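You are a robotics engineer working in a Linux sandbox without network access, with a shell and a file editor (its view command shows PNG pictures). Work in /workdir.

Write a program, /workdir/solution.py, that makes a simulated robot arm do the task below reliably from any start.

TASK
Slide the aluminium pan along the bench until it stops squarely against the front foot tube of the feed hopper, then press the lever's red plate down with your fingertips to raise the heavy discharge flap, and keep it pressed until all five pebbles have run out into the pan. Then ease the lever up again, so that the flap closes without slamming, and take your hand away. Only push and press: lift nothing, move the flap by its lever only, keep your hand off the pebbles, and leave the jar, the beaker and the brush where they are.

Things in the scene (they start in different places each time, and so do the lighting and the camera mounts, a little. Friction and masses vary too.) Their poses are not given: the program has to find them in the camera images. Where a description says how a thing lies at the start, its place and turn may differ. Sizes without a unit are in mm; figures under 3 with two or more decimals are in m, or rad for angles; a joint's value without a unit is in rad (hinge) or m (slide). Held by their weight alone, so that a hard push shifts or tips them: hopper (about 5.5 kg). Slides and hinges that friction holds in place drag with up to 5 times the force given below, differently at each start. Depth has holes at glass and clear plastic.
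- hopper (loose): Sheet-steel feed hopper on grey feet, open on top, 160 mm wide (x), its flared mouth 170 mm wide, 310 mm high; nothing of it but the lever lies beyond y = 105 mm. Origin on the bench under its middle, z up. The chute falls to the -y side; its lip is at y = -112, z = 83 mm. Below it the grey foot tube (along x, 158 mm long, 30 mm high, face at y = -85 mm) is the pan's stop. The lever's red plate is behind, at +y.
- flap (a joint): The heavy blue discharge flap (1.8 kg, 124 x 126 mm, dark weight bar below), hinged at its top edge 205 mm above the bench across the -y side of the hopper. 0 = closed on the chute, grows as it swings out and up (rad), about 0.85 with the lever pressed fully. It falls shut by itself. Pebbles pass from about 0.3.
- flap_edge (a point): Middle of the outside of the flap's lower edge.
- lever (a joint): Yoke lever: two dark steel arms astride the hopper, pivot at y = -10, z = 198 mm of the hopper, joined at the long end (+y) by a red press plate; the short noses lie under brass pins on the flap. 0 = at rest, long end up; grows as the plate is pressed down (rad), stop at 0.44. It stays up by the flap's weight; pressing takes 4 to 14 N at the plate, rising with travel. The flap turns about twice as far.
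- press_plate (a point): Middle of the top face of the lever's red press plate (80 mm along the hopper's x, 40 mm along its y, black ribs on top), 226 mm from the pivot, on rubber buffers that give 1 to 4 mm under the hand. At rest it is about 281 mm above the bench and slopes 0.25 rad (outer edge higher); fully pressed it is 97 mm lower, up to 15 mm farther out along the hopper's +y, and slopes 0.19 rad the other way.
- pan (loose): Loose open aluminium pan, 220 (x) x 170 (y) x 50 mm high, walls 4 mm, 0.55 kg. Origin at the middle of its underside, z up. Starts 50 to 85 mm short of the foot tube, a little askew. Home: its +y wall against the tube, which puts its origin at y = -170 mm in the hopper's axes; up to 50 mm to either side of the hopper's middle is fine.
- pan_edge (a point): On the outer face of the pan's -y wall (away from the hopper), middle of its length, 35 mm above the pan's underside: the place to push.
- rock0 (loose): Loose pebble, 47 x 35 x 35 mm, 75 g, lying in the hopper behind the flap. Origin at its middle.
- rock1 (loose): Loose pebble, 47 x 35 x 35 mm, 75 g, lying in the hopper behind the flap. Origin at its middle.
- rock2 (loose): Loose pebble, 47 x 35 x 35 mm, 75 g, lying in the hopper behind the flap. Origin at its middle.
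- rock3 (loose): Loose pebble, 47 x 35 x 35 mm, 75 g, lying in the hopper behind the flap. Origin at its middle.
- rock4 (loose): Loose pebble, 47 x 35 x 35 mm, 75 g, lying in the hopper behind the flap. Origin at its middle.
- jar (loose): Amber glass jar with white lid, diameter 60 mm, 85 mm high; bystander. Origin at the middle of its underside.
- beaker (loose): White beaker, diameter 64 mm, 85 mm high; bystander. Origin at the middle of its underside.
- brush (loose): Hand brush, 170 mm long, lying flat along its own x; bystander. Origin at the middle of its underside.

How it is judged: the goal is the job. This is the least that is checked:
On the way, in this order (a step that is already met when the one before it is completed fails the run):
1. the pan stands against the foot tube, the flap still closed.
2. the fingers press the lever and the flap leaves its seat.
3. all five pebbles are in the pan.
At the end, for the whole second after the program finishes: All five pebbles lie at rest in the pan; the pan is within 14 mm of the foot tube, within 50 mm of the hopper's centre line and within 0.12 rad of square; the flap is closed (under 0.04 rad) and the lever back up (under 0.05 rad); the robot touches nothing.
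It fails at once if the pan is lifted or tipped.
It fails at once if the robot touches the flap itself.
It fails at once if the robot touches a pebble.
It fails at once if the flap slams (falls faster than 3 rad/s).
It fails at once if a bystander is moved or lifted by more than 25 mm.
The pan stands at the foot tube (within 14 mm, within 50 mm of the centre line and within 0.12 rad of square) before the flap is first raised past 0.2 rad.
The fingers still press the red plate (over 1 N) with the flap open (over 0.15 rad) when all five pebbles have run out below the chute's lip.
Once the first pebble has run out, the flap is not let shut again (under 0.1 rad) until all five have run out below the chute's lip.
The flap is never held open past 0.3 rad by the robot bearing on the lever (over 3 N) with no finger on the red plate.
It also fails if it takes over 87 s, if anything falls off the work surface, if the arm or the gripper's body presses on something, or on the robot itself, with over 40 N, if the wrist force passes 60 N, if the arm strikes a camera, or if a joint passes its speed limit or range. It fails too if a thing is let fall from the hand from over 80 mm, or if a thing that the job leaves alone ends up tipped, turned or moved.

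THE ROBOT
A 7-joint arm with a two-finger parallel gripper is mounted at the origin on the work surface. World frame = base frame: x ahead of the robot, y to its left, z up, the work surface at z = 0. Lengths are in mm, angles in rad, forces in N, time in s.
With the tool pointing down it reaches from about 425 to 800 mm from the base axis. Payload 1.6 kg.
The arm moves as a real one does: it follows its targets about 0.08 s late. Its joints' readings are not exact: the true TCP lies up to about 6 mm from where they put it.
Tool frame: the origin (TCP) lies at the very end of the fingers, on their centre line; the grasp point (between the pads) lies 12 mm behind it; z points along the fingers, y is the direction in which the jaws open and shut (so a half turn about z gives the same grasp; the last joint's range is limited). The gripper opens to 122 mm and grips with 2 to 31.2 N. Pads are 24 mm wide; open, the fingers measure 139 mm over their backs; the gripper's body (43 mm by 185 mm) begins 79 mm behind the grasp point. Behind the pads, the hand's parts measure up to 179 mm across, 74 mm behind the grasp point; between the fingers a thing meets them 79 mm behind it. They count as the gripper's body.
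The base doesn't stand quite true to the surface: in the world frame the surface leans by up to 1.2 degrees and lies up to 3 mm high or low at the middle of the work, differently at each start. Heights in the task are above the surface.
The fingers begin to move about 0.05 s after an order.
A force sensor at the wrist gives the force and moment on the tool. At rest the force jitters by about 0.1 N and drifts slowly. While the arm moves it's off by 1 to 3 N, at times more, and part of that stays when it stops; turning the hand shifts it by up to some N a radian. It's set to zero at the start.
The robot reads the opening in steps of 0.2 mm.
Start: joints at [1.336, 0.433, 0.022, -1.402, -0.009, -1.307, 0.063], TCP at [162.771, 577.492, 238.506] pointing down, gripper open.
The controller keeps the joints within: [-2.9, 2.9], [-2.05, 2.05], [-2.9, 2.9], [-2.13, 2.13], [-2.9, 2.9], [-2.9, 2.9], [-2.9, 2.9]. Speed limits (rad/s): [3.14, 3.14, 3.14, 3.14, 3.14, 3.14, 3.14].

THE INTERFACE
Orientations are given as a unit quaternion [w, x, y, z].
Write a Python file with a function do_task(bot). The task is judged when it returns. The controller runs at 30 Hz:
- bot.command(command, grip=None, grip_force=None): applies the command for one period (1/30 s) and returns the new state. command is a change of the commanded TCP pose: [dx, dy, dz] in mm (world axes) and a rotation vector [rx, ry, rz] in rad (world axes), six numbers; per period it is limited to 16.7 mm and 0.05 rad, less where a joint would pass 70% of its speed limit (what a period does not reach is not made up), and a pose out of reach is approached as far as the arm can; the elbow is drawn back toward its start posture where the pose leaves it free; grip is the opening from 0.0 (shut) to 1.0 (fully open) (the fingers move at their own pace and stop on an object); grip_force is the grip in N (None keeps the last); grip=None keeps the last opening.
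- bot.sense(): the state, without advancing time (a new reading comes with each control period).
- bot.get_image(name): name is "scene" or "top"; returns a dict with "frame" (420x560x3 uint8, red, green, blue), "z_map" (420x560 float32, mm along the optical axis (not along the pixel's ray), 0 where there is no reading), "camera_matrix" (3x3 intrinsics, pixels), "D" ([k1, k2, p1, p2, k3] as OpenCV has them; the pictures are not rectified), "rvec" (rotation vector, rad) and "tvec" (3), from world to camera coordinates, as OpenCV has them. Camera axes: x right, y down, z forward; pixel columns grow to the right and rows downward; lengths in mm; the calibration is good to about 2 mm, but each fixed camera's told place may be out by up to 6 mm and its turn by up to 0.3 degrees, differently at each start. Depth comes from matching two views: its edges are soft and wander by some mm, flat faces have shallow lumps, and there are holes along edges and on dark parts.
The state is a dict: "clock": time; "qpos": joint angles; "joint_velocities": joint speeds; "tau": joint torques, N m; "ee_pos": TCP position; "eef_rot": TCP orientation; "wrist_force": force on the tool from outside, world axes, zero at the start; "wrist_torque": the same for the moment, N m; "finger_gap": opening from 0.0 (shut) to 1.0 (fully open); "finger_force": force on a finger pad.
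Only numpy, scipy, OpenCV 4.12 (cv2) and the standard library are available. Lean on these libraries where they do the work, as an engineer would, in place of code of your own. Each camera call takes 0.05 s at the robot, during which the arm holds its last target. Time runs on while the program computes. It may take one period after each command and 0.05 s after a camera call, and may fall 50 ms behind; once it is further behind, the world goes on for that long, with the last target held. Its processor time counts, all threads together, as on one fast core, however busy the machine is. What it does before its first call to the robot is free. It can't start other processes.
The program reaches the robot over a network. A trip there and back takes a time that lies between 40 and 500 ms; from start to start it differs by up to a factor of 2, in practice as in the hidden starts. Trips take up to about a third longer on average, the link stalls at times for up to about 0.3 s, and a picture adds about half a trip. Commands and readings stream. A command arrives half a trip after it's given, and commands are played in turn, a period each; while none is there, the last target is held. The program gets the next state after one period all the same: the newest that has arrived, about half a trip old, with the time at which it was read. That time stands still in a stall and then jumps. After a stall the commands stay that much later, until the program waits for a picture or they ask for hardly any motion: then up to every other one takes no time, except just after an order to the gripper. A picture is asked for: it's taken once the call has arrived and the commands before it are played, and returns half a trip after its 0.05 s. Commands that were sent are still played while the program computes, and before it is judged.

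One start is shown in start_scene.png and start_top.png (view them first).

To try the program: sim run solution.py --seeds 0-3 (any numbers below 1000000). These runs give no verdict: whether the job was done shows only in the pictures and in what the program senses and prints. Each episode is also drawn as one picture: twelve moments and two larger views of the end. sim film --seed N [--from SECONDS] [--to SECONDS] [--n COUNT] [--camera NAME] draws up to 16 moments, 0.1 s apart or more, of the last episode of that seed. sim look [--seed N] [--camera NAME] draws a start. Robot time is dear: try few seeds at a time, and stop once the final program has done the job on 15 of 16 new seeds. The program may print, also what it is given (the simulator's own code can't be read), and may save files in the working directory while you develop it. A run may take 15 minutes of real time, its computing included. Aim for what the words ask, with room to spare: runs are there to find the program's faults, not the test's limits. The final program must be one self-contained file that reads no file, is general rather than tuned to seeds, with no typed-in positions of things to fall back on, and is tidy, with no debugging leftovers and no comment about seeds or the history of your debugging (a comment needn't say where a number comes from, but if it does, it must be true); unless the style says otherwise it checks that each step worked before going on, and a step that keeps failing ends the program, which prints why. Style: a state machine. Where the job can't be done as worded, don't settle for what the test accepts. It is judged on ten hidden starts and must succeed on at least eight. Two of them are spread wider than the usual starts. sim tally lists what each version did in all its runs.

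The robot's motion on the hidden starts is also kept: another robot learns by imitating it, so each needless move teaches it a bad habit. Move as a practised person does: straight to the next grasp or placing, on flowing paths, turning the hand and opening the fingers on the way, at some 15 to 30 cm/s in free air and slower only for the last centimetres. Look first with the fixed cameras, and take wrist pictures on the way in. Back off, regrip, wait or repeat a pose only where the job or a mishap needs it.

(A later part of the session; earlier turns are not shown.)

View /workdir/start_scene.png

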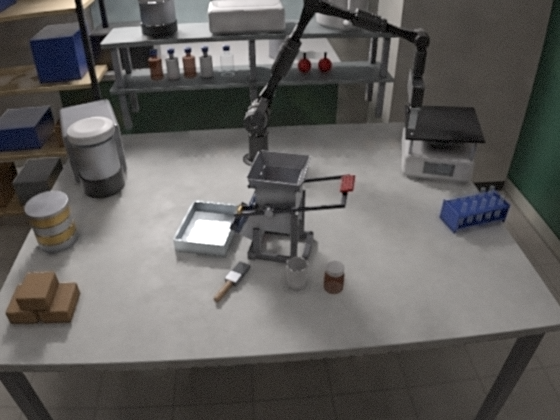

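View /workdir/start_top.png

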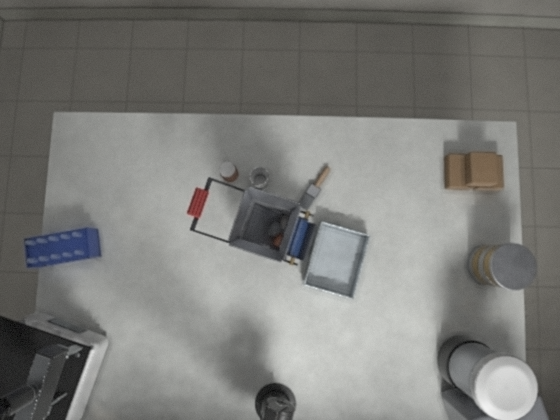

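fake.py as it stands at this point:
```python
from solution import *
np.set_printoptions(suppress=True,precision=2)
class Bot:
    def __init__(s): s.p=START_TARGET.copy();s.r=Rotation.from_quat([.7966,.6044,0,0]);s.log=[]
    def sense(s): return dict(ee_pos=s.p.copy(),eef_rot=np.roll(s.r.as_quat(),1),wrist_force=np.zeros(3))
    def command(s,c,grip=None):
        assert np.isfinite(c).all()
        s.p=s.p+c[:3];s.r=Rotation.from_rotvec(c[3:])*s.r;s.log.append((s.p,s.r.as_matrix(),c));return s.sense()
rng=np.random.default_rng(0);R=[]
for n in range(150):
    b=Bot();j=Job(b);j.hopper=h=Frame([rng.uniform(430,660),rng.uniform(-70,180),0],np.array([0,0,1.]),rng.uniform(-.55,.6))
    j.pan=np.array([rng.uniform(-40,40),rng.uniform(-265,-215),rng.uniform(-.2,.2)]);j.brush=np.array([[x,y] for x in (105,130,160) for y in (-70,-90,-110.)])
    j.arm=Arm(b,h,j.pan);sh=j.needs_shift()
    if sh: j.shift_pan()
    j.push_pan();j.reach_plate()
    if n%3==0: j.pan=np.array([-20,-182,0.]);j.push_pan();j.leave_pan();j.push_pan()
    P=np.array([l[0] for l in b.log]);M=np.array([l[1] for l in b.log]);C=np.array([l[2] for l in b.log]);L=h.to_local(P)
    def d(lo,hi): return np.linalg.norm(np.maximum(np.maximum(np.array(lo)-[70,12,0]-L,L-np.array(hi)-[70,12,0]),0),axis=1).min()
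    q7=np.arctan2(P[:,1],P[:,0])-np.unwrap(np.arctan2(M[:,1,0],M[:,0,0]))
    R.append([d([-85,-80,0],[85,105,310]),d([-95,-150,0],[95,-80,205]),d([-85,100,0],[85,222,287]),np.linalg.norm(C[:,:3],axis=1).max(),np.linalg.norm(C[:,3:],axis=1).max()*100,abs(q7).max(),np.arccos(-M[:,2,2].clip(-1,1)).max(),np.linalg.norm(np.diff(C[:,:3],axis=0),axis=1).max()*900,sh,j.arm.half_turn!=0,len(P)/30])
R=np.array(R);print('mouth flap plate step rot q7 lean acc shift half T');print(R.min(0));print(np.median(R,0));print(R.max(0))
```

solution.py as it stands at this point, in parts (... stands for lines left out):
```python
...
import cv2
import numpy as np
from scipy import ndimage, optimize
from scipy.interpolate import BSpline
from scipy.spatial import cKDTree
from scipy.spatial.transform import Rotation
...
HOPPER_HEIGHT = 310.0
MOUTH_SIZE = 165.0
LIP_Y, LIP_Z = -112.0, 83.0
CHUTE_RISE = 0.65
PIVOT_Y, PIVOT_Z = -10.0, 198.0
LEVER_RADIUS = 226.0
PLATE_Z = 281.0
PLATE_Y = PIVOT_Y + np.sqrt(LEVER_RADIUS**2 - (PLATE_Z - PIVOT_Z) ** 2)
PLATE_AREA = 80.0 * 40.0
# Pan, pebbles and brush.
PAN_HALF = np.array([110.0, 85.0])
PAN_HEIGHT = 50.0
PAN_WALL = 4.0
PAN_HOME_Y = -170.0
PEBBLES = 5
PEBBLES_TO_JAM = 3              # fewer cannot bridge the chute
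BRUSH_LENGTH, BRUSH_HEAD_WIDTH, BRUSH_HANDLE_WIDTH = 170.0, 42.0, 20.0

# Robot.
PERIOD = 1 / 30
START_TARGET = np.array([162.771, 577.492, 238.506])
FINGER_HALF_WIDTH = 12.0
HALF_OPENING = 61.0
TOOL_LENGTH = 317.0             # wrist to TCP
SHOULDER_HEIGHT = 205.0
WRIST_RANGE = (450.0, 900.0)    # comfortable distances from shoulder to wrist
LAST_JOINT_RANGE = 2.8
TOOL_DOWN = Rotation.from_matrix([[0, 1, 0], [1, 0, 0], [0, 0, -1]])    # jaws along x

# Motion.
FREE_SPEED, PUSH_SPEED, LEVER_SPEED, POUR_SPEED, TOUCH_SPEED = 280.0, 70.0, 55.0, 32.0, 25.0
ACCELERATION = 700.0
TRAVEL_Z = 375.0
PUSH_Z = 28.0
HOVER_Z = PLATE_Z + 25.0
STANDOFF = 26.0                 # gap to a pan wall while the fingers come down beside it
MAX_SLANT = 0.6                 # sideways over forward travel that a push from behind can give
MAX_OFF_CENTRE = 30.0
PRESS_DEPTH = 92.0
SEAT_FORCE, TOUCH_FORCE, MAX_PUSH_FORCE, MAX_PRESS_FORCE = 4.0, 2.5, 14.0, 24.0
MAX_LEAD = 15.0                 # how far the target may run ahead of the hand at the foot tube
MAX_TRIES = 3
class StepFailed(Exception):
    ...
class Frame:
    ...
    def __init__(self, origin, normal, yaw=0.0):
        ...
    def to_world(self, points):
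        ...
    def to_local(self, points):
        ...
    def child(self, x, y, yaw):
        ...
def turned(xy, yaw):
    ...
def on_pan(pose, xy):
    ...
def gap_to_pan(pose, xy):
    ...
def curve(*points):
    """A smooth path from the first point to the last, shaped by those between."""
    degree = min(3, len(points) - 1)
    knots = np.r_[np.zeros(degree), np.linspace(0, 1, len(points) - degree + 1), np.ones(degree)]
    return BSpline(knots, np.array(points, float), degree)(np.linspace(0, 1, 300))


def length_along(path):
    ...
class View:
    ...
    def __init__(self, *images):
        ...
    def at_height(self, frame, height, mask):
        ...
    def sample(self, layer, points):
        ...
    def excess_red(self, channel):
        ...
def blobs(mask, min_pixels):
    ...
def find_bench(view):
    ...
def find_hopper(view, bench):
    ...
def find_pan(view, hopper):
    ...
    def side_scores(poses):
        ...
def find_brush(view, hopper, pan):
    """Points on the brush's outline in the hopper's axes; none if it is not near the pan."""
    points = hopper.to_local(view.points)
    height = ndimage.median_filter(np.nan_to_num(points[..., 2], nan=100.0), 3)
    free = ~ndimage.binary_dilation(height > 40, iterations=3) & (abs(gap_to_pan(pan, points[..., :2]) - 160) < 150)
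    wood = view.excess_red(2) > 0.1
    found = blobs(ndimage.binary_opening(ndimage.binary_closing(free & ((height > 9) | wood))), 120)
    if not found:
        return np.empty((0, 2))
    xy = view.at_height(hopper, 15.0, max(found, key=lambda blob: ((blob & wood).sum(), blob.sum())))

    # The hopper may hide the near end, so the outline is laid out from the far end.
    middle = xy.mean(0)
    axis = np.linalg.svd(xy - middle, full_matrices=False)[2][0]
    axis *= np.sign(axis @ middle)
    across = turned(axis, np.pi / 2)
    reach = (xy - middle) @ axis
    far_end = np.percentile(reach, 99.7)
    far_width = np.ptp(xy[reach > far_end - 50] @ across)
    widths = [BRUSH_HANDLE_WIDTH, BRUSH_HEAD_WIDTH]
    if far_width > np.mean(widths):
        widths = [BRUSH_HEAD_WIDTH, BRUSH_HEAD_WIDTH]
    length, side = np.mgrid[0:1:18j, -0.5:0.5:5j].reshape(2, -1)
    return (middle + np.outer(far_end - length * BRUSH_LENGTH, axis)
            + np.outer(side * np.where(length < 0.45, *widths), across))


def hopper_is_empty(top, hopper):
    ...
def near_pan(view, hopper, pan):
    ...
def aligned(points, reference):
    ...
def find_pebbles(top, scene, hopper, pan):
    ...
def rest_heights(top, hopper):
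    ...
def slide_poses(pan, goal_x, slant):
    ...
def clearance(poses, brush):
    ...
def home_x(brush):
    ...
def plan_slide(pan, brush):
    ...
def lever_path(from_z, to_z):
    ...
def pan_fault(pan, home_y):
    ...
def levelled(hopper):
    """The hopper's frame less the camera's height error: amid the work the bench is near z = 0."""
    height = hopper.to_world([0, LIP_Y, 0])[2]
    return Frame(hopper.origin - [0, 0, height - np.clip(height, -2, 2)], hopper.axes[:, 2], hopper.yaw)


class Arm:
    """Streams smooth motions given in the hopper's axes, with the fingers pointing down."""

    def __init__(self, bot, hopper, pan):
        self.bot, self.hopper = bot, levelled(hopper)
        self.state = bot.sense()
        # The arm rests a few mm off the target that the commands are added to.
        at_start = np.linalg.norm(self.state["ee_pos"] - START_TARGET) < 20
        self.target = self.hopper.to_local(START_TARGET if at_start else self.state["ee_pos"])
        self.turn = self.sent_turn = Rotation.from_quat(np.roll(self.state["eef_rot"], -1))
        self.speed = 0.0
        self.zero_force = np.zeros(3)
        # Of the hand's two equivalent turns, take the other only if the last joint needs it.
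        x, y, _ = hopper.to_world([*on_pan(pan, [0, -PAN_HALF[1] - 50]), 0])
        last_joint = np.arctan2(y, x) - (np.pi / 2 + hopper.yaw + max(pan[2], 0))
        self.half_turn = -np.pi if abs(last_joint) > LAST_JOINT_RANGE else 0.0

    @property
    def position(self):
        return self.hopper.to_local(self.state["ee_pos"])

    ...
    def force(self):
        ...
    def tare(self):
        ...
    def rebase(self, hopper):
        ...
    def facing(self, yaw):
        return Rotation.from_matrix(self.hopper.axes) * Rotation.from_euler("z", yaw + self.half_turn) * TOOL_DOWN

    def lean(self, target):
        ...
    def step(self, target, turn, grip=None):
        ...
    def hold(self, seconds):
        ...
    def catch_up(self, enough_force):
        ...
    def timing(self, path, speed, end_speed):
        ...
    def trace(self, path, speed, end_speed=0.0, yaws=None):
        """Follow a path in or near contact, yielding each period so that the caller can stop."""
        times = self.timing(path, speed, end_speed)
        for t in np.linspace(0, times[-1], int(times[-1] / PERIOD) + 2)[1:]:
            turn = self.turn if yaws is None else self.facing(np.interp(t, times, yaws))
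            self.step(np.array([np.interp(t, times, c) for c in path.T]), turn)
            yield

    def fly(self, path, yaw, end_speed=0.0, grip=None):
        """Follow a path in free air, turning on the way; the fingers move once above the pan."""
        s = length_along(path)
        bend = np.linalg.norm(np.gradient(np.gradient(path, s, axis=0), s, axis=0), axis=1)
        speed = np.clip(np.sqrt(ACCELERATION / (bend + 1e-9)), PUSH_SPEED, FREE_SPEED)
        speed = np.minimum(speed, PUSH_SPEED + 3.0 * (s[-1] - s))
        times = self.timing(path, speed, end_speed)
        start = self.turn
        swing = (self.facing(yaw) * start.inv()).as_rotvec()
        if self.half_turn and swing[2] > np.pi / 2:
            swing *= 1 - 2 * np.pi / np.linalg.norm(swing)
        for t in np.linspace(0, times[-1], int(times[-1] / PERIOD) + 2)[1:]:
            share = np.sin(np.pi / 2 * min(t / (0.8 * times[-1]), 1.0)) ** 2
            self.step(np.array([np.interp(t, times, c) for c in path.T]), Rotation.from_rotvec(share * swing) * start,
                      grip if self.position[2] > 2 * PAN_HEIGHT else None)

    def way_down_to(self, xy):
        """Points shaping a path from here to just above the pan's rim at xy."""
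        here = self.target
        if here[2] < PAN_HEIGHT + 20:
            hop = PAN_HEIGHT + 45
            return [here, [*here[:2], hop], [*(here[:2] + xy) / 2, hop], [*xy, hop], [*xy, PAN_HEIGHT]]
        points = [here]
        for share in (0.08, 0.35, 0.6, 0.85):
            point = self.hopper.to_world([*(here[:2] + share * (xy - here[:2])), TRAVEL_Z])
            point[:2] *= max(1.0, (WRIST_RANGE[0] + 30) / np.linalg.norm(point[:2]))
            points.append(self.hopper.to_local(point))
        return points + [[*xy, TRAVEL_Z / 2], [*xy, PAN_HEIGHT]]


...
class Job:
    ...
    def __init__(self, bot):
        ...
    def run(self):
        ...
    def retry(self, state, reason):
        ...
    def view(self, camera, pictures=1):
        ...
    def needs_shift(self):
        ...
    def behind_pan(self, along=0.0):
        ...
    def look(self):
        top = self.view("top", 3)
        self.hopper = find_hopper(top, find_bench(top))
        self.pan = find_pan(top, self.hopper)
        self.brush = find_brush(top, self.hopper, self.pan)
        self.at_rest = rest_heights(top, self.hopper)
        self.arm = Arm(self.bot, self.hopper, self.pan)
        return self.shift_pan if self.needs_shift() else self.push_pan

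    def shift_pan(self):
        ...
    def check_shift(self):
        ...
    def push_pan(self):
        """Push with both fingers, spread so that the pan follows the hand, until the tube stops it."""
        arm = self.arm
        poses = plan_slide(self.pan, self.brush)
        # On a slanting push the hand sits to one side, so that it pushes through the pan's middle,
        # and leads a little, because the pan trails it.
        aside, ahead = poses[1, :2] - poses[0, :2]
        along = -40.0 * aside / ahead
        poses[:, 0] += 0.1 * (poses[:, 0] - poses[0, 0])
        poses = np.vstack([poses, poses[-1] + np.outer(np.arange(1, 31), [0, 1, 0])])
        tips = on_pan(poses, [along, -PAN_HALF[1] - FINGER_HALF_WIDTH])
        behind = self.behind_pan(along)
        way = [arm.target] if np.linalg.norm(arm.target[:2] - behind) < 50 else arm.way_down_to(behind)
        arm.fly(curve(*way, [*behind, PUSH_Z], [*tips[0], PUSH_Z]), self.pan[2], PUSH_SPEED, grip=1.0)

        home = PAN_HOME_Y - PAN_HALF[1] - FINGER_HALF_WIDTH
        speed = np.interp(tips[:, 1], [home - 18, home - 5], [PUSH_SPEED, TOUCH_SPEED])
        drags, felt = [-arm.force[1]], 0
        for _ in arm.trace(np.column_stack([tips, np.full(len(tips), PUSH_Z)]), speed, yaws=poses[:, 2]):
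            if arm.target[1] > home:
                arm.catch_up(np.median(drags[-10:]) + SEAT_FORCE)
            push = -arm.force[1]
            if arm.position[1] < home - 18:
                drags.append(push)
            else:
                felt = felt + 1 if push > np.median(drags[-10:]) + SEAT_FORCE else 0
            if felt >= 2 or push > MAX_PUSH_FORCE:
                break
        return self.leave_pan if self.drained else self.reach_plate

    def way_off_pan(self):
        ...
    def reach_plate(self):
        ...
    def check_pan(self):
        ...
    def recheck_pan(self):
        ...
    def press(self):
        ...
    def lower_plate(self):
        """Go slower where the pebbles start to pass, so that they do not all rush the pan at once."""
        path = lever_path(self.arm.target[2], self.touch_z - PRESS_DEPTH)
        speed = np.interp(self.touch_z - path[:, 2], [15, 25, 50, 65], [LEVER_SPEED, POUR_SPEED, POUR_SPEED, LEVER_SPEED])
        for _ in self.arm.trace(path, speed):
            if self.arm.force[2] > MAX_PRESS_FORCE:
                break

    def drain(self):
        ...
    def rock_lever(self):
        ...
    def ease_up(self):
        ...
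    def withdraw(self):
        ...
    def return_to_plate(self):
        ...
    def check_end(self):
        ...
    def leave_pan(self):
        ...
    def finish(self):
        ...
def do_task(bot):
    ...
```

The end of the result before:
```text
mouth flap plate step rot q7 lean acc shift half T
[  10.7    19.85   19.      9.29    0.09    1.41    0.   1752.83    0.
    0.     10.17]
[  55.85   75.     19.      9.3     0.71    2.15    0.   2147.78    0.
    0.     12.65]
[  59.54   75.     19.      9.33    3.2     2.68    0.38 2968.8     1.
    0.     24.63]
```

```bash
cd /workdir; cat edlib.py > ed.py; cat >> ed.py <<'E'
between("        # Of the hand's two","\n    @property\n    def position","")
rep("yaw + self.half_turn","yaw")
between("        if self.half_turn","        for t in np.linspace(0, times[-1], int(times[-1] / PERIOD) + 2)[1:]:\n            share","")
rep("LAST_JOINT_RANGE = 2.8\n","")
rep("def __init__(self, bot, hopper, pan)","def __init__(self, bot, hopper)")
rep("Arm(self.bot, self.hopper, self.pan)","Arm(self.bot, self.hopper)")
between("        if here[2] < PAN_HEIGHT + 20:","\n\n# ------",'''        if here[1] < PAN_HOME_Y:
            hop = PAN_HEIGHT + 45
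            return [here, [*here[:2], hop], [*(here[:2] + xy) / 2, hop], [*xy, hop], [*xy, PAN_HEIGHT]]
        # Over the hopper, bowed away from the base where the straight line comes too near it.
        points = [here]
        for share in (0.04, 0.25, 0.5, 0.72, 0.92):
            point = self.hopper.to_world([*(here[:2] + share * (xy - here[:2])), TRAVEL_Z])
            point[:2] *= max(1.0, (WRIST_RANGE[0] + 30) / np.linalg.norm(point[:2]))
            points.append(self.hopper.to_local(point))
        return points + [[*xy, TRAVEL_Z / 2], [*xy, PAN_HEIGHT]]
''')
open('solution.py','w').write(s)
E
python3 ed.py; sed -i 's/Arm(b,h,j.pan)/Arm(b,h)/; s/j.arm.half_turn!=0/L[np.argmax(np.linalg.norm(np.diff(C[:,:3],axis=0),axis=1)),2]/' fake.py; python3 fake.py
# fault injection: short first push, a missed plate, and a pan judged knocked back after the pour
cat > inject.py <<'E'
_pp=Job.push_pan;_n=[0]
def push_pan(s):
    global PAN_HOME_Y
    _n[0]+=1
    if _n[0]==1: PAN_HOME_Y=-218.
    try: return _pp(s)
    finally: PAN_HOME_Y=-170.
Job.push_pan=push_pan
_pr=Job.press;_m=[0]
def press(s):
    _m[0]+=1
    if _m[0]==1:
        s.arm.rebase(s.hopper.child(0,60,0)); s.arm.fly(curve(s.arm.target,[0,PLATE_Y,HOVER_Z]),0.); s.arm.hold(.5)
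    return _pr(s)
Job.press=press
_ce=Job.check_end
def check_end(s):
    s.home_y+=10; return _ce(s)
Job.check_end=check_end
_lp=Job.leave_pan
def leave_pan(s):
    s.home_y=PAN_HOME_Y; return _lp(s)
Job.leave_pan=leave_pan
E
cat solution.py harness.py inject.py > devi.py; sim run devi.py --seeds 7
```

```text
mouth flap plate step rot q7 lean acc shift half T
[  43.93   33.09   19.      9.29    0.09    1.41    0.   2275.41    0.
  247.8    10.33]
[  59.52   75.     19.      9.3     0.69    2.15    0.   2417.48    0.
  248.02   12.82]
[  59.54   75.     19.      9.33    3.45    2.68    0.38 3062.11    1.
  306.     23.33]
seed 7: ran (43.08 s, 0.3 s of it while the program computed)
  peaks (forces smoothed over 0.04 s; joint_speed as a share of its limit): {'wrist_N': 14.36, 'joint_speed': 0.43}
  printed:
      look         t=0.6 i=0 pos [-455.  366.  231.] F [0.  0.  0.1] pan [ -12.94 -223.54    0.07] ('goal', np.float64(-30.0))
      shift_pan    t=6.9 i=190 pos [ -18. -348.   76.] F [-0.4 -1.4  0.7] pan [ -30.   -223.54    0.07] 
      check_shift  t=6.9 i=190 pos [ -18. -348.   76.] F [-0.4 -1.4  0.7] pan [ -28.48 -223.6     0.06] ('goal', np.float64(-30.0))
      push_pan     t=9.2 i=251 pos [ -32. -288.   28.] F [-0.3 -1.9  0.2] pan [ -28.48 -223.6     0.06] 
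      check_pan    t=12.7 i=354 pos [ -0. 190. 339.] F [-0.6  0.3  0. ] pan [ -27.85 -193.99   -0.01] 
    Trying again (push_pan): the pan is 24 mm from the tube, -28 mm aside and -0.00 rad askew
      recheck_pan  t=12.7 i=354 pos [ -0. 190. 339.] F [-0.6  0.3  0. ] pan [ -28.   -193.65   -0.  ] 
      push_pan     t=18.3 i=498 pos [ -27. -261.   27.] F [-0.1 -7.3 -2.2] pan [ -28.   -193.65   -0.  ] 
      check_pan    t=21.6 i=598 pos [ -2. 203. 321.] F [-0.7 -0.9 -1.2] pan [ -30.89 -171.15   -0.02] 
      press        t=24.6 i=681 pos [ -0. 214. 227.] F [-0.7 -0.6 -0.1] pan [ -30.89 -171.15   -0.02] 281
      ease_up      t=26.2 i=730 pos [  0. 200. 287.] F [-0.1 -0.6 -0.3] pan [ -30.89 -171.15   -0.02] 
    Trying again (return_to_plate): the fingers did not meet the press plate
      check_pan    t=28.3 i=780 pos [  1. 206. 313.] F [0.1 0.1 0.2] pan [ -30.47 -170.82   -0.04] 
      press        t=31.3 i=863 pos [  2. 216. 204.] F [-3.9 -0.7 14.3] pan [ -30.47 -170.82   -0.04] 278
          pebbles 4
      drain        t=31.8 i=878 pos [  2. 217. 198.] F [-3.2 -0.8 13.2] pan [ -30.47 -170.82   -0.04] 
      ease_up      t=34.2 i=942 pos [  0. 200. 279.] F [0.4 0.  1.3] pan [ -30.47 -170.82   -0.04] 
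          pebbles 5
      check_end    t=35.0 i=964 pos [  3. 232. 358.] F [0.1 0.1 1.2] pan [ -30.68 -171.78   -0.05] 
    Trying again (push_pan): the pan is 11 mm from the tube, -30 mm aside and -0.03 rad askew
      recheck_pan  t=35.0 i=964 pos [  3. 232. 358.] F [0.1 0.1 1.2] pan [ -30.19 -171.34   -0.03] 
      push_pan     t=40.1 i=1095 pos [ -33. -261.   28.] F [-0.3 -6.8 -2. ] pan [ -30.19 -171.34   -0.03] 
      recheck_pan  t=41.3 i=1130 pos [ -30. -369.  141.] F [-0.1 -0.6  1.7] pan [ -29.94 -170.95   -0.03] 
    Done: the pan is at the foot tube, the hopper is bare and the flap is closed.
    log 5937
seed 7 drawn, picture: /workdir/pics/film_21_7.png
1 run
```

```bash
cd /workdir; cat edlib.py > ed.py; cat >> ed.py <<'E'
rep('''    return BSpline(knots, np.array(points, float), degree)(np.linspace(0, 1, 300))
''','''    denser_at_ends = np.sin(np.linspace(0.02, np.pi / 2, 300)) ** 2
    return BSpline(knots, np.array(points, float), degree)(np.r_[0.0, denser_at_ends])
''')
rep('''    far_width = np.ptp(xy[reach > far_end - 50] @ across)
    widths = [BRUSH_HANDLE_WIDTH, BRUSH_HEAD_WIDTH]
    if far_width > np.mean(widths):
        widths = [BRUSH_HEAD_WIDTH, BRUSH_HEAD_WIDTH]
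''','''    far_width = min(np.ptp(xy[reach > far_end - 50] @ across), BRUSH_HEAD_WIDTH)
''')
rep("0.45, *widths)","0.45, far_width, BRUSH_HEAD_WIDTH)")
rep("BRUSH_HEAD_WIDTH, BRUSH_HANDLE_WIDTH = 170.0, 42.0, 20.0","BRUSH_HEAD_WIDTH = 170.0, 42.0")
rep('''        speed = np.interp(self.touch_z - path[:, 2], [15''','''        depth = self.touch_z - path[:, 2]
        speed = np.interp(depth, [15''')
rep('''            if arm.target[1] > home:
                arm.catch_up(np.median(drags[-10:]) + SEAT_FORCE)''','''            seated = np.median(drags[-10:]) + SEAT_FORCE
            if arm.target[1] > home:
                arm.catch_up(seated)''')
rep("push > np.median(drags[-10:]) + SEAT_FORCE else","push > seated else")
open('solution.py','w').write(s)
E
python3 ed.py; python3 fake.py; sed -n '/^def levelled/,$p' solution.py; cat solution.py harness.py > dev.py; sim run dev.py --seeds 100-107 | grep -v -e drawn -e ease_up | tee o1.txt
```

```text
mouth flap plate step rot q7 lean acc shift half T
[  43.93   33.09   19.      9.29    0.09    1.41    0.   1113.79    0.
   28.     10.33]
[  59.51   75.     19.      9.3     0.69    2.15    0.   1120.89    0.
   28.     12.85]
[  59.52   75.     19.      9.33    3.45    2.68    0.38 1313.94    1.
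   28.     23.4 ]
def levelled(hopper):
    """The hopper's frame less the camera's height error: amid the work the bench is near z = 0."""
    height = hopper.to_world([0, LIP_Y, 0])[2]
    return Frame(hopper.origin - [0, 0, height - np.clip(height, -2, 2)], hopper.axes[:, 2], hopper.yaw)


class Arm:
    """Streams smooth motions given in the hopper's axes, with the fingers pointing down."""

    def __init__(self, bot, hopper):
        self.bot, self.hopper = bot, levelled(hopper)
        self.state = bot.sense()
        # The arm rests a few mm off the target that the commands are added to.
        at_start = np.linalg.norm(self.state["ee_pos"] - START_TARGET) < 20
        self.target = self.hopper.to_local(START_TARGET if at_start else self.state["ee_pos"])
        self.turn = self.sent_turn = Rotation.from_quat(np.roll(self.state["eef_rot"], -1))
        self.speed = 0.0
        self.zero_force = np.zeros(3)

    @property
    def position(self):
        return self.hopper.to_local(self.state["ee_pos"])

    @property
    def force(self):
        return (self.state["wrist_force"] - self.zero_force) @ self.hopper.axes

    def tare(self):
        self.state = self.bot.sense()
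        self.zero_force = np.array(self.state["wrist_force"])

    def rebase(self, hopper):
        old, self.hopper = self.hopper, levelled(hopper)
        self.target = self.hopper.to_local(old.to_world(self.target))

    def facing(self, yaw):
        return Rotation.from_matrix(self.hopper.axes) * Rotation.from_euler("z", yaw) * TOOL_DOWN

    def lean(self, target):
        """The tilt that keeps the wrist within reach; none over most of the bench."""
        x, y, z = self.hopper.to_world(target)
        radius = np.hypot(x, y)
        limits = np.sqrt(np.maximum(np.square(WRIST_RANGE) - (z + TOOL_LENGTH - SHOULDER_HEIGHT) ** 2, 0))
        angle = (radius - np.clip(radius, *limits)) / TOOL_LENGTH
        return Rotation.from_rotvec(np.array([y, -x, 0.0]) * angle / radius)

    def step(self, target, turn, grip=None):
        sent_turn = self.lean(target) * turn
        change = np.r_[self.hopper.axes @ (target - self.target), (sent_turn * self.sent_turn.inv()).as_rotvec()]
        self.state = self.bot.command(change, grip=grip)
        self.speed = np.linalg.norm(change[:3]) / PERIOD
        self.target, self.turn, self.sent_turn = target, turn, sent_turn

    def hold(self, seconds):
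        for _ in range(round(seconds / PERIOD)):
            self.step(self.target, self.turn)

    def catch_up(self, enough_force):
        """Pause a push whose target is far ahead of the readings, as when the link stalls."""
        for _ in range(round(0.5 / PERIOD)):
            if self.target[1] - self.position[1] < MAX_LEAD or -self.force[1] > enough_force:
                return
            self.step(self.target, self.turn)

    def timing(self, path, speed, end_speed):
        """When each path point is passed, within the speed limits and the acceleration."""
        s = length_along(path)
        limit = np.broadcast_to(speed, s.shape) ** 2.0
        limit[0], limit[-1] = self.speed**2, end_speed**2
        gain = 2 * ACCELERATION * s
        rising = np.minimum.accumulate(limit - gain) + gain
        falling = np.minimum.accumulate((limit + gain)[::-1])[::-1] - gain
        v = np.sqrt(np.maximum(np.minimum(rising, falling), 1.0))
        return np.r_[0.0, np.cumsum(2 * np.diff(s) / (v[1:] + v[:-1]))]

    def trace(self, path, speed, end_speed=0.0, yaws=None):
        """Follow a path in or near contact, yielding each period so that the caller can stop."""
        times = self.timing(path, speed, end_speed)
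        for t in np.linspace(0, times[-1], int(times[-1] / PERIOD) + 2)[1:]:
            turn = self.turn if yaws is None else self.facing(np.interp(t, times, yaws))
            self.step(np.array([np.interp(t, times, c) for c in path.T]), turn)
            yield

    def fly(self, path, yaw, end_speed=0.0, grip=None):
        """Follow a path in free air, turning on the way; the fingers move once above the pan."""
        s = length_along(path)
        bend = np.linalg.norm(np.gradient(np.gradient(path, s, axis=0), s, axis=0), axis=1)
        speed = np.clip(np.sqrt(ACCELERATION / (bend + 1e-9)), PUSH_SPEED, FREE_SPEED)
        speed = np.minimum(speed, PUSH_SPEED + 3.0 * (s[-1] - s))
        times = self.timing(path, speed, end_speed)
        start = self.turn
        swing = (self.facing(yaw) * start.inv()).as_rotvec()
        for t in np.linspace(0, times[-1], int(times[-1] / PERIOD) + 2)[1:]:
            share = np.sin(np.pi / 2 * min(t / (0.8 * times[-1]), 1.0)) ** 2
            self.step(np.array([np.interp(t, times, c) for c in path.T]), Rotation.from_rotvec(share * swing) * start,
                      grip if self.position[2] > 2 * PAN_HEIGHT else None)

    def way_down_to(self, xy):
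        """Points shaping a path from here to just above the pan's rim at xy."""
        here = self.target
        if here[1] < PAN_HOME_Y:
            hop = PAN_HEIGHT + 45
            return [here, [*here[:2], hop], [*(here[:2] + xy) / 2, hop], [*xy, hop], [*xy, PAN_HEIGHT]]
        # Over the hopper, bowed away from the base where the straight line comes too near it.
        points = [here]
        for share in (0.04, 0.25, 0.5, 0.72, 0.92):
            point = self.hopper.to_world([*(here[:2] + share * (xy - here[:2])), TRAVEL_Z])
            point[:2] *= max(1.0, (WRIST_RANGE[0] + 30) / np.linalg.norm(point[:2]))
            points.append(self.hopper.to_local(point))
        return points + [[*xy, TRAVEL_Z / 2], [*xy, PAN_HEIGHT]]


# ----------------------------------------------------------- state machine

class Job:
    """Each state is a method that does one step, checks it and returns the next state."""

    def __init__(self, bot):
        self.bot = bot
        self.arm = self.hopper = self.pan = self.brush = self.at_rest = self.touch_z = None
        self.home_y = PAN_HOME_Y
        self.shift_trim = 0.0
        self.drained = False
        self.fault = None
        self.failures = {}

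    def run(self):
        state = self.look
        while state:
            try:
                state = state()
            except StepFailed as failure:
                state = self.retry(state, failure)

    def retry(self, state, reason):
        """The state to try again, or None once it has used up its tries."""
        self.failures[state] = self.failures.get(state, 0) + 1
        again = self.failures[state] < MAX_TRIES
        print(f"{'Trying again' if again else 'Giving up'} ({state.__name__}): {reason}")
        return state if again else None

    def view(self, camera, pictures=1):
        return View(*(self.bot.get_image(camera) for _ in range(pictures)))

    def needs_shift(self):
        """Whether a push from behind alone would hit the brush or end too far aside."""
        poses = plan_slide(self.pan, self.brush)
        blocked = clearance(poses, self.brush) < 6 or abs(poses[-1, 0]) > MAX_OFF_CENTRE + 6
        return blocked and abs(home_x(self.brush) - self.pan[0]) > 8

    def behind_pan(self, along=0.0):
        return on_pan(self.pan, [along, -PAN_HALF[1] - FINGER_HALF_WIDTH - STANDOFF])

    def look(self):
        top = self.view("top", 3)
        self.hopper = find_hopper(top, find_bench(top))
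        self.pan = find_pan(top, self.hopper)
        self.brush = find_brush(top, self.hopper, self.pan)
        self.at_rest = rest_heights(top, self.hopper)
        self.arm = Arm(self.bot, self.hopper)
        return self.shift_pan if self.needs_shift() else self.push_pan

    def shift_pan(self):
        """Nudge the pan sideways with one finger, the other hanging free inside it."""
        arm = self.arm
        shift = home_x(self.brush) - self.pan[0]
        side = -np.sign(shift)
        touch = self.pan[:2] + [side * PAN_HALF[0], 0] - turned([side * HALF_OPENING, 0], self.pan[2])
        beside = touch + [side * STANDOFF, 0]
        near = touch + [side * 8, 0]
        arm.fly(curve(*arm.way_down_to(beside), [*beside, PUSH_Z], [*near, PUSH_Z]), self.pan[2], PUSH_SPEED, grip=1.0)
        arm.tare()
        for _ in arm.trace(curve(arm.target, [touch[0] + shift + self.shift_trim, touch[1], PUSH_Z]), PUSH_SPEED):
            if abs(arm.force[0]) > MAX_PUSH_FORCE:
                break
        self.pan = self.pan + [shift, 0, 0]
        here, above, *onward = arm.way_down_to(self.behind_pan())
        release = np.array([side * 10, 0, 0])
        arm.fly(curve(here, here + release + [0, 0, 5], above + release, *onward), self.pan[2])
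        return self.check_shift

    def check_shift(self):
        expected, self.pan = self.pan, find_pan(self.view("top"), self.hopper)
        self.shift_trim += expected[0] - self.pan[0]
        if self.needs_shift():
            return self.retry(self.shift_pan, "the pan's way to the foot tube is not clear")
        return self.push_pan

    def push_pan(self):
        """Push with both fingers, spread so that the pan follows the hand, until the tube stops it."""
        arm = self.arm
        poses = plan_slide(self.pan, self.brush)
        # On a slanting push the hand sits to one side, so that it pushes through the pan's middle,
        # and leads a little, because the pan trails it.
        aside, ahead = poses[1, :2] - poses[0, :2]
        along = -40.0 * aside / ahead
        poses[:, 0] += 0.1 * (poses[:, 0] - poses[0, 0])
        poses = np.vstack([poses, poses[-1] + np.outer(np.arange(1, 31), [0, 1, 0])])
        tips = on_pan(poses, [along, -PAN_HALF[1] - FINGER_HALF_WIDTH])
        behind = self.behind_pan(along)
        way = [arm.target] if np.linalg.norm(arm.target[:2] - behind) < 50 else arm.way_down_to(behind)
        arm.fly(curve(*way, [*behind, PUSH_Z], [*tips[0], PUSH_Z]), self.pan[2], PUSH_SPEED, grip=1.0)

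        home = PAN_HOME_Y - PAN_HALF[1] - FINGER_HALF_WIDTH
        speed = np.interp(tips[:, 1], [home - 18, home - 5], [PUSH_SPEED, TOUCH_SPEED])
        drags, felt = [-arm.force[1]], 0
        for _ in arm.trace(np.column_stack([tips, np.full(len(tips), PUSH_Z)]), speed, yaws=poses[:, 2]):
            seated = np.median(drags[-10:]) + SEAT_FORCE
            if arm.target[1] > home:
                arm.catch_up(seated)
            push = -arm.force[1]
            if arm.position[1] < home - 18:
                drags.append(push)
            else:
                felt = felt + 1 if push > seated else 0
            if felt >= 2 or push > MAX_PUSH_FORCE:
                break
        return self.leave_pan if self.drained else self.reach_plate

    def way_off_pan(self):
        """Points shaping a path that unloads the pan before it rises, so as not to lift its wall."""
        return list(self.arm.target + [[0, 0, 0], [0, -12, 0], [0, -24, 0], [0, -34, 20], [0, -34, 130]])

    def reach_plate(self):
        over = [[0, y, TRAVEL_Z] for y in (PAN_HOME_Y - 20, 0, PLATE_Y)]
        self.arm.fly(curve(*self.way_off_pan(), *over, [0, PLATE_Y, HOVER_Z]), 0.0, grip=0.0)
        return self.check_pan

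    def check_pan(self):
        """With the arm out of the view, make sure that the pan is home before the flap opens."""
        self.pan = find_pan(self.view("top"), self.hopper)
        if pan_fault(self.pan, self.home_y):
            return self.recheck_pan
        return self.press

    def recheck_pan(self):
        """Take a closer look at a doubtful pan, and push it again if it is indeed not home."""
        self.pan = find_pan(self.view("top", 3), self.hopper)
        fault = pan_fault(self.pan, self.home_y)
        if fault:
            return self.retry(self.shift_pan if self.needs_shift() and not self.drained else self.push_pan, fault)
        return self.finish if self.drained else self.press

    def press(self):
        """Feel for the plate, then take it down its arc to just short of the stop."""
        arm = self.arm
        arm.tare()
        # The seated pan is a second measurement of where the foot tube is.
        self.home_y = (PAN_HOME_Y + self.pan[1]) / 2
        self.touch_z, felt = PLATE_Z, []
        for _ in arm.trace(lever_path(arm.target[2], PLATE_Z - 60), LEVER_SPEED):
            touching = arm.force[2] > TOUCH_FORCE and arm.position[2] < PLATE_Z + 18
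            felt = felt + [arm.position[2]] if touching else []
            if len(felt) >= 3:
                self.touch_z = max(felt[0], PLATE_Z - 18)
                self.lower_plate()
                return self.drain
        self.fault = "the fingers did not meet the press plate"
        return self.ease_up

    def lower_plate(self):
        """Go slower where the pebbles start to pass, so that they do not all rush the pan at once."""
        path = lever_path(self.arm.target[2], self.touch_z - PRESS_DEPTH)
        depth = self.touch_z - path[:, 2]
        speed = np.interp(depth, [15, 25, 50, 65], [LEVER_SPEED, POUR_SPEED, POUR_SPEED, LEVER_SPEED])
        for _ in self.arm.trace(path, speed):
            if self.arm.force[2] > MAX_PRESS_FORCE:
                break

    def drain(self):
        """Keep the plate down until the hopper is bare and the pebbles are in the pan."""
        # The open flap hides part of the pan; those not seen must be too few to be jammed.
        for wait in (0.5, 0.8):
            self.arm.hold(wait)
            if self.arm.force[2] < TOUCH_FORCE:
                self.fault = "the fingers slipped off the press plate"
                return self.ease_up
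            top, scene = self.view("top"), self.view("scene")
            seen = len(find_pebbles(top, scene, self.hopper, self.pan))
            self.drained = hopper_is_empty(top, self.hopper)
            if self.drained and PEBBLES - seen < PEBBLES_TO_JAM:
                return self.ease_up
        self.fault = "pebbles seem to be stuck in the hopper"
        return self.retry(self.rock_lever, self.fault) or self.ease_up

    def rock_lever(self):
        """Lower the flap part of the way and raise it again, to loosen a jam."""
        for _ in self.arm.trace(lever_path(self.arm.target[2], self.touch_z - PRESS_DEPTH / 2), PUSH_SPEED):
            pass
        self.lower_plate()
        return self.drain

    def ease_up(self):
        """Let the plate rise under the fingers, slowest where the flap meets its seat."""
        path = lever_path(self.arm.target[2], self.touch_z + 10)
        speed = np.interp(path[:, 2], [self.touch_z - 25, self.touch_z - 5], [PUSH_SPEED, TOUCH_SPEED])
        for _ in self.arm.trace(path, speed, TOUCH_SPEED):
            pass
        return self.withdraw

    def withdraw(self):
        here = self.arm.target
        self.arm.fly(curve(here, here + [0, 0, 40], here + [0, 45, 65]), 0.0)
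        return self.check_end if self.drained else self.retry(self.return_to_plate, self.fault)

    def return_to_plate(self):
        """Find the plate afresh, in case the hopper has shifted, and come back over it."""
        top = self.view("top", 3)
        self.hopper = find_hopper(top, find_bench(top))
        self.arm.rebase(self.hopper)
        self.drained = False
        here = self.arm.target
        self.arm.fly(curve(here, [0, PLATE_Y, here[2]], [0, PLATE_Y, HOVER_Z]), 0.0)
        return self.check_pan

    def check_end(self):
        top, scene = self.view("top"), self.view("scene")
        if (abs(rest_heights(top, self.hopper) - self.at_rest) > [15, 7]).any():
            raise StepFailed("the flap and the lever are not back at rest")
        self.pan = find_pan(top, self.hopper)
        seen = len(find_pebbles(top, scene, self.hopper, self.pan))
        if PEBBLES - seen >= PEBBLES_TO_JAM or not hopper_is_empty(top, self.hopper):
            return self.retry(self.return_to_plate, "pebbles are missing from the pan")
        if seen < PEBBLES:
            print(f"Only {seen} pebbles show in the pan; the chute hides a part of it.")
        return self.recheck_pan if pan_fault(self.pan, self.home_y) else self.finish

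    def leave_pan(self):
        self.arm.fly(curve(*self.way_off_pan()[:-1], self.arm.target + [0, -130, 120]), 0.0)
        return self.recheck_pan

    def finish(self):
        print("Done: the pan is at the foot tube, the hopper is bare and the flap is closed.")


def do_task(bot):
    Job(bot).run()
seed 100: ran (22.37 s, 0.23 s of it while the program computed)
  peaks (forces smoothed over 0.04 s; joint_speed as a share of its limit): {'wrist_N': 10.73, 'joint_speed': 0.28}
  printed:
      look         t=0.6 i=0 pos [-561.  416.  238.] F [-0.2  0.2  0. ] pan [  21.56 -237.46    0.1 ] ('goal', np.float64(-19.0))
      shift_pan    t=7.8 i=218 pos [ -16. -360.   71.] F [ 0.5 -0.1  0.2] pan [ -30.   -237.46    0.1 ] 
      check_shift  t=7.8 i=218 pos [ -16. -360.   71.] F [ 0.5 -0.1  0.2] pan [ -30.27 -233.69    0.07] ('goal', np.float64(-30.0))
      push_pan     t=10.6 i=294 pos [ -30. -257.   29.] F [ 1.8 -6.5 -1.7] pan [ -30.27 -233.69    0.07] 
      check_pan    t=14.0 i=394 pos [ -1. 203. 317.] F [ 1.3 -0.1  0.2] pan [ -27.14 -173.43   -0.02] 
      press        t=17.0 i=476 pos [  0. 215. 201.] F [-1.9 -0.8 11.1] pan [ -27.14 -173.43   -0.02] 280
          pebbles 4
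      drain        t=17.5 i=491 pos [  0. 215. 194.] F [-1.4 -0.6  9.9] pan [ -27.14 -173.43   -0.02] 
          pebbles 4
    Only 4 pebbles show in the pan; the chute hides a part of it.
      check_end    t=20.6 i=577 pos [  1. 231. 360.] F [ 0.  -0.1  0. ] pan [ -26.75 -175.13   -0.02] 
    Done: the pan is at the foot tube, the hopper is bare and the flap is closed.
    log 2057
seed 101: ran (19.6 s, 0.25 s of it while the program computed)
  peaks (forces smoothed over 0.04 s; joint_speed as a share of its limit): {'wrist_N': 10.74, 'joint_speed': 0.32}
  printed:
      look         t=0.6 i=0 pos [-245.  658.  248.] F [0.  0.2 0.5] pan [  -8.73 -220.85   -0.03] ('goal', np.float64(-20.0))
      push_pan     t=7.6 i=210 pos [ -11. -264.   29.] F [ 1.5 -6.3 -1.1] pan [  -8.73 -220.85   -0.03] 
      check_pan    t=11.0 i=310 pos [ -1. 188. 349.] F [-0.7  2.1  1.6] pan [ -21.33 -168.13    0.02] 
      press        t=14.1 i=393 pos [  0. 216. 196.] F [-2.5 -1.6  8.8] pan [ -21.33 -168.13    0.02] 278
          pebbles 4
      drain        t=14.6 i=408 pos [  0. 216. 189.] F [-1.7 -0.9  9.5] pan [ -21.33 -168.13    0.02] 
          pebbles 5
      check_end    t=17.9 i=494 pos [ -1. 239. 352.] F [ 2.2 -0.  -0.3] pan [ -21.3  -173.55    0.02] 
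    Done: the pan is at the foot tube, the hopper is bare and the flap is closed.
    log 18354
seed 102: ran (21.62 s, 0.24 s of it while the program computed)
  peaks (forces smoothed over 0.04 s; joint_speed as a share of its limit): {'wrist_N': 9.85, 'joint_speed': 0.31}
  printed:
      look         t=0.5 i=0 pos [-492.  503.  232.] F [ 0.1  0.1 -0.1] pan [   5.53 -241.52    0.02] ('goal', np.float64(-22.0))
      shift_pan    t=7.4 i=208 pos [ -18. -363.   69.] F [ 0.5 -0.6  0.8] pan [ -22.   -241.52    0.02] 
      check_shift  t=7.4 i=208 pos [ -18. -363.   69.] F [ 0.5 -0.6  0.8] pan [ -16.88 -242.22    0.02] ('goal', np.float64(-22.0))
      push_pan     t=9.9 i=274 pos [ -21. -269.   29.] F [ 0.9 -8.2  0.1] pan [ -16.88 -242.22    0.02] 
      check_pan    t=13.2 i=375 pos [ -0. 197. 336.] F [-0.8 -0.6  2.4] pan [ -19.44 -170.02   -0.01] 
      press        t=16.3 i=459 pos [  1. 216. 195.] F [-3.3 -1.2 10.2] pan [ -19.44 -170.02   -0.01] 277
          pebbles 5
      drain        t=16.8 i=474 pos [  1. 216. 188.] F [-2.4 -1.2  9.2] pan [ -19.44 -170.02   -0.01] 
          pebbles 5
      check_end    t=20.0 i=560 pos [ -1. 236. 358.] F [-0.4 -0.1  1. ] pan [ -20.63 -174.74   -0.04] 
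    Done: the pan is at the foot tube, the hopper is bare and the flap is closed.
    log 10561
seed 103: ran (22.23 s, 0.23 s of it while the program computed)
  peaks (forces smoothed over 0.04 s; joint_speed as a share of its limit): {'wrist_N': 14.58, 'joint_speed': 0.27}
  printed:
      look         t=0.6 i=0 pos [-209.  657.  235.] F [0.3 0.1 0.6] pan [  18.38 -251.84    0.03] ('goal', np.float64(-22.0))
      shift_pan    t=7.8 i=215 pos [ -24. -373.   91.] F [-0.1 -1.8  3.3] pan [ -22.   -251.84    0.03] 
      check_shift  t=7.8 i=215 pos [ -24. -373.   91.] F [-0.1 -1.8  3.3] pan [ -20.   -253.01    0.  ] ('goal', np.float64(-22.0))
      push_pan     t=10.2 i=276 pos [ -23. -274.   29.] F [ 2.8 -5.7 -0.8] pan [ -20.   -253.01    0.  ] 
      check_pan    t=13.6 i=377 pos [ -1. 203. 319.] F [ 1.   0.1 -0.2] pan [ -16.01 -168.99   -0.  ] 
      press        t=16.5 i=460 pos [  0. 215. 201.] F [-4.1  0.1 14.1] pan [ -16.01 -168.99   -0.  ] 279
          pebbles 4
      drain        t=17.0 i=475 pos [  0. 215. 191.] F [-3.8  0.6 13.9] pan [ -16.01 -168.99   -0.  ] 
          pebbles 5
      check_end    t=20.3 i=561 pos [  0. 208. 330.] F [ 0.7 -0.9 -0.7] pan [ -18.76 -172.39   -0.03] 
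    Done: the pan is at the foot tube, the hopper is bare and the flap is closed.
    log 17337
seed 104: ran (18.78 s, 0.2 s of it while the program computed)
  peaks (forces smoothed over 0.04 s; joint_speed as a share of its limit): {'wrist_N': 11.26, 'joint_speed': 0.21}
  printed:
      look         t=0.5 i=0 pos [-486.  443.  227.] F [0.8 0.1 0.4] pan [  -4.99 -228.78   -0.01] ('goal', np.float64(-22.0))
      push_pan     t=7.3 i=205 pos [ -11. -266.   29.] F [ 2.1 -6.8 -2.4] pan [  -4.99 -228.78   -0.01] 
      check_pan    t=10.7 i=306 pos [ -1. 202. 316.] F [ 1.3  0.2 -1. ] pan [ -22.   -172.99    0.  ] 
      press        t=13.5 i=388 pos [  1. 216. 199.] F [-2.5 -1.4 11. ] pan [ -22.   -172.99    0.  ] 281
          pebbles 5
      drain        t=14.0 i=403 pos [  1. 216. 194.] F [-1.8 -0.4 11. ] pan [ -22.   -172.99    0.  ] 
          pebbles 5
      check_end    t=17.1 i=489 pos [  1. 234. 360.] F [-0.7  0.7  0.7] pan [ -21.88 -174.44   -0.03] 
    Done: the pan is at the foot tube, the hopper is bare and the flap is closed.
    log 5828
seed 105: ran (19.09 s, 0.19 s of it while the program computed)
  peaks (forces smoothed over 0.04 s; joint_speed as a share of its limit): {'wrist_N': 9.86, 'joint_speed': 0.27}
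  printed:
      look         t=0.5 i=0 pos [-458.  512.  229.] F [ 0.   0.1 -0. ] pan [  -6. -249.    0.] ('goal', np.float64(-22.0))
      push_pan     t=7.4 i=208 pos [ -16. -274.   29.] F [ 2.2 -6.9 -2.5] pan [  -6. -249.    0.] 
      check_pan    t=10.8 i=309 pos [ -2. 200. 323.] F [-0.7 -0.1 -0.6] pan [ -18.92 -171.02   -0.02] 
      press        t=13.7 i=390 pos [  0. 215. 209.] F [-2.4 -1.3  9.9] pan [ -18.92 -171.02   -0.02] 281
          pebbles 4
      drain        t=14.2 i=405 pos [  0. 215. 191.] F [-2.7 -1.1  9.3] pan [ -18.92 -171.02   -0.02] 
          pebbles 4
    Only 4 pebbles show in the pan; the chute hides a part of it.
      check_end    t=17.5 i=491 pos [ -1. 237. 362.] F [0.3 0.4 0.8] pan [ -17.69 -171.04   -0.02] 
    Done: the pan is at the foot tube, the hopper is bare and the flap is closed.
    log 23444
seed 106: ran (22.71 s, 0.23 s of it while the program computed)
  peaks (forces smoothed over 0.04 s; joint_speed as a share of its limit): {'wrist_N': 13.19, 'joint_speed': 0.41}
  printed:
      look         t=0.5 i=0 pos [-391.  540.  231.] F [ 0.  -0.   0.1] pan [  23.89 -249.64   -0.08] ('goal', np.float64(-24.0))
      shift_pan    t=7.8 i=217 pos [ -32. -373.   90.] F [ 1.2 -1.9  1.4] pan [ -24.   -249.64   -0.08] 
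      check_shift  t=7.8 i=217 pos [ -32. -373.   90.] F [ 1.2 -1.9  1.4] pan [ -24.72 -248.54   -0.08] ('goal', np.float64(-24.0))
      push_pan     t=10.7 i=294 pos [ -26. -260.   29.] F [ 3.1 -7.4 -1.6] pan [ -24.72 -248.54   -0.08] 
      check_pan    t=14.1 i=394 pos [ -1. 202. 325.] F [ 1.7 -1.3  1.3] pan [ -23.24 -168.92   -0.02] 
      press        t=17.1 i=479 pos [  1. 217. 194.] F [-3.8 -0.5 13.1] pan [ -23.24 -168.92   -0.02] 274
          pebbles 4
      drain        t=17.6 i=494 pos [  1. 217. 188.] F [-3.2 -0.  12.6] pan [ -23.24 -168.92   -0.02] 
          pebbles 5
      check_end    t=20.9 i=580 pos [  2. 216. 340.] F [-0.6 -0.1  1.1] pan [ -23.41 -171.97   -0.04] 
    Done: the pan is at the foot tube, the hopper is bare and the flap is closed.
    log 31789
seed 107: ran (20.9 s, 0.22 s of it while the program computed)
  peaks (forces smoothed over 0.04 s; joint_speed as a share of its limit): {'wrist_N': 12.24, 'joint_speed': 0.33}
  printed:
      look         t=0.5 i=0 pos [-263.  620.  239.] F [ 0.2 -0.3  2.1] pan [  -0.35 -255.75    0.12] ('goal', np.float64(-10.0))
      push_pan     t=8.2 i=231 pos [  -6. -258.   29.] F [ 2.4 -5.3  0.4] pan [  -0.35 -255.75    0.12] 
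      check_pan    t=11.5 i=331 pos [ -2. 198. 339.] F [0.9 0.2 1.7] pan [ -11.08 -172.97   -0.01] 
      press        t=14.6 i=412 pos [  1. 215. 200.] F [-2.9  0.2 10.4] pan [ -11.08 -172.97   -0.01] 282
          pebbles 1
          pebbles 3
      drain        t=16.1 i=451 pos [  1. 215. 193.] F [-1.3  0.1 10.8] pan [ -11.08 -172.97   -0.01] 
          pebbles 5
      check_end    t=19.2 i=537 pos [ -2. 242. 358.] F [-0.2  1.1 -0.2] pan [ -13.5  -174.05   -0.04] 
    Done: the pan is at the foot tube, the hopper is bare and the flap is closed.
    log 10506
8 run
```

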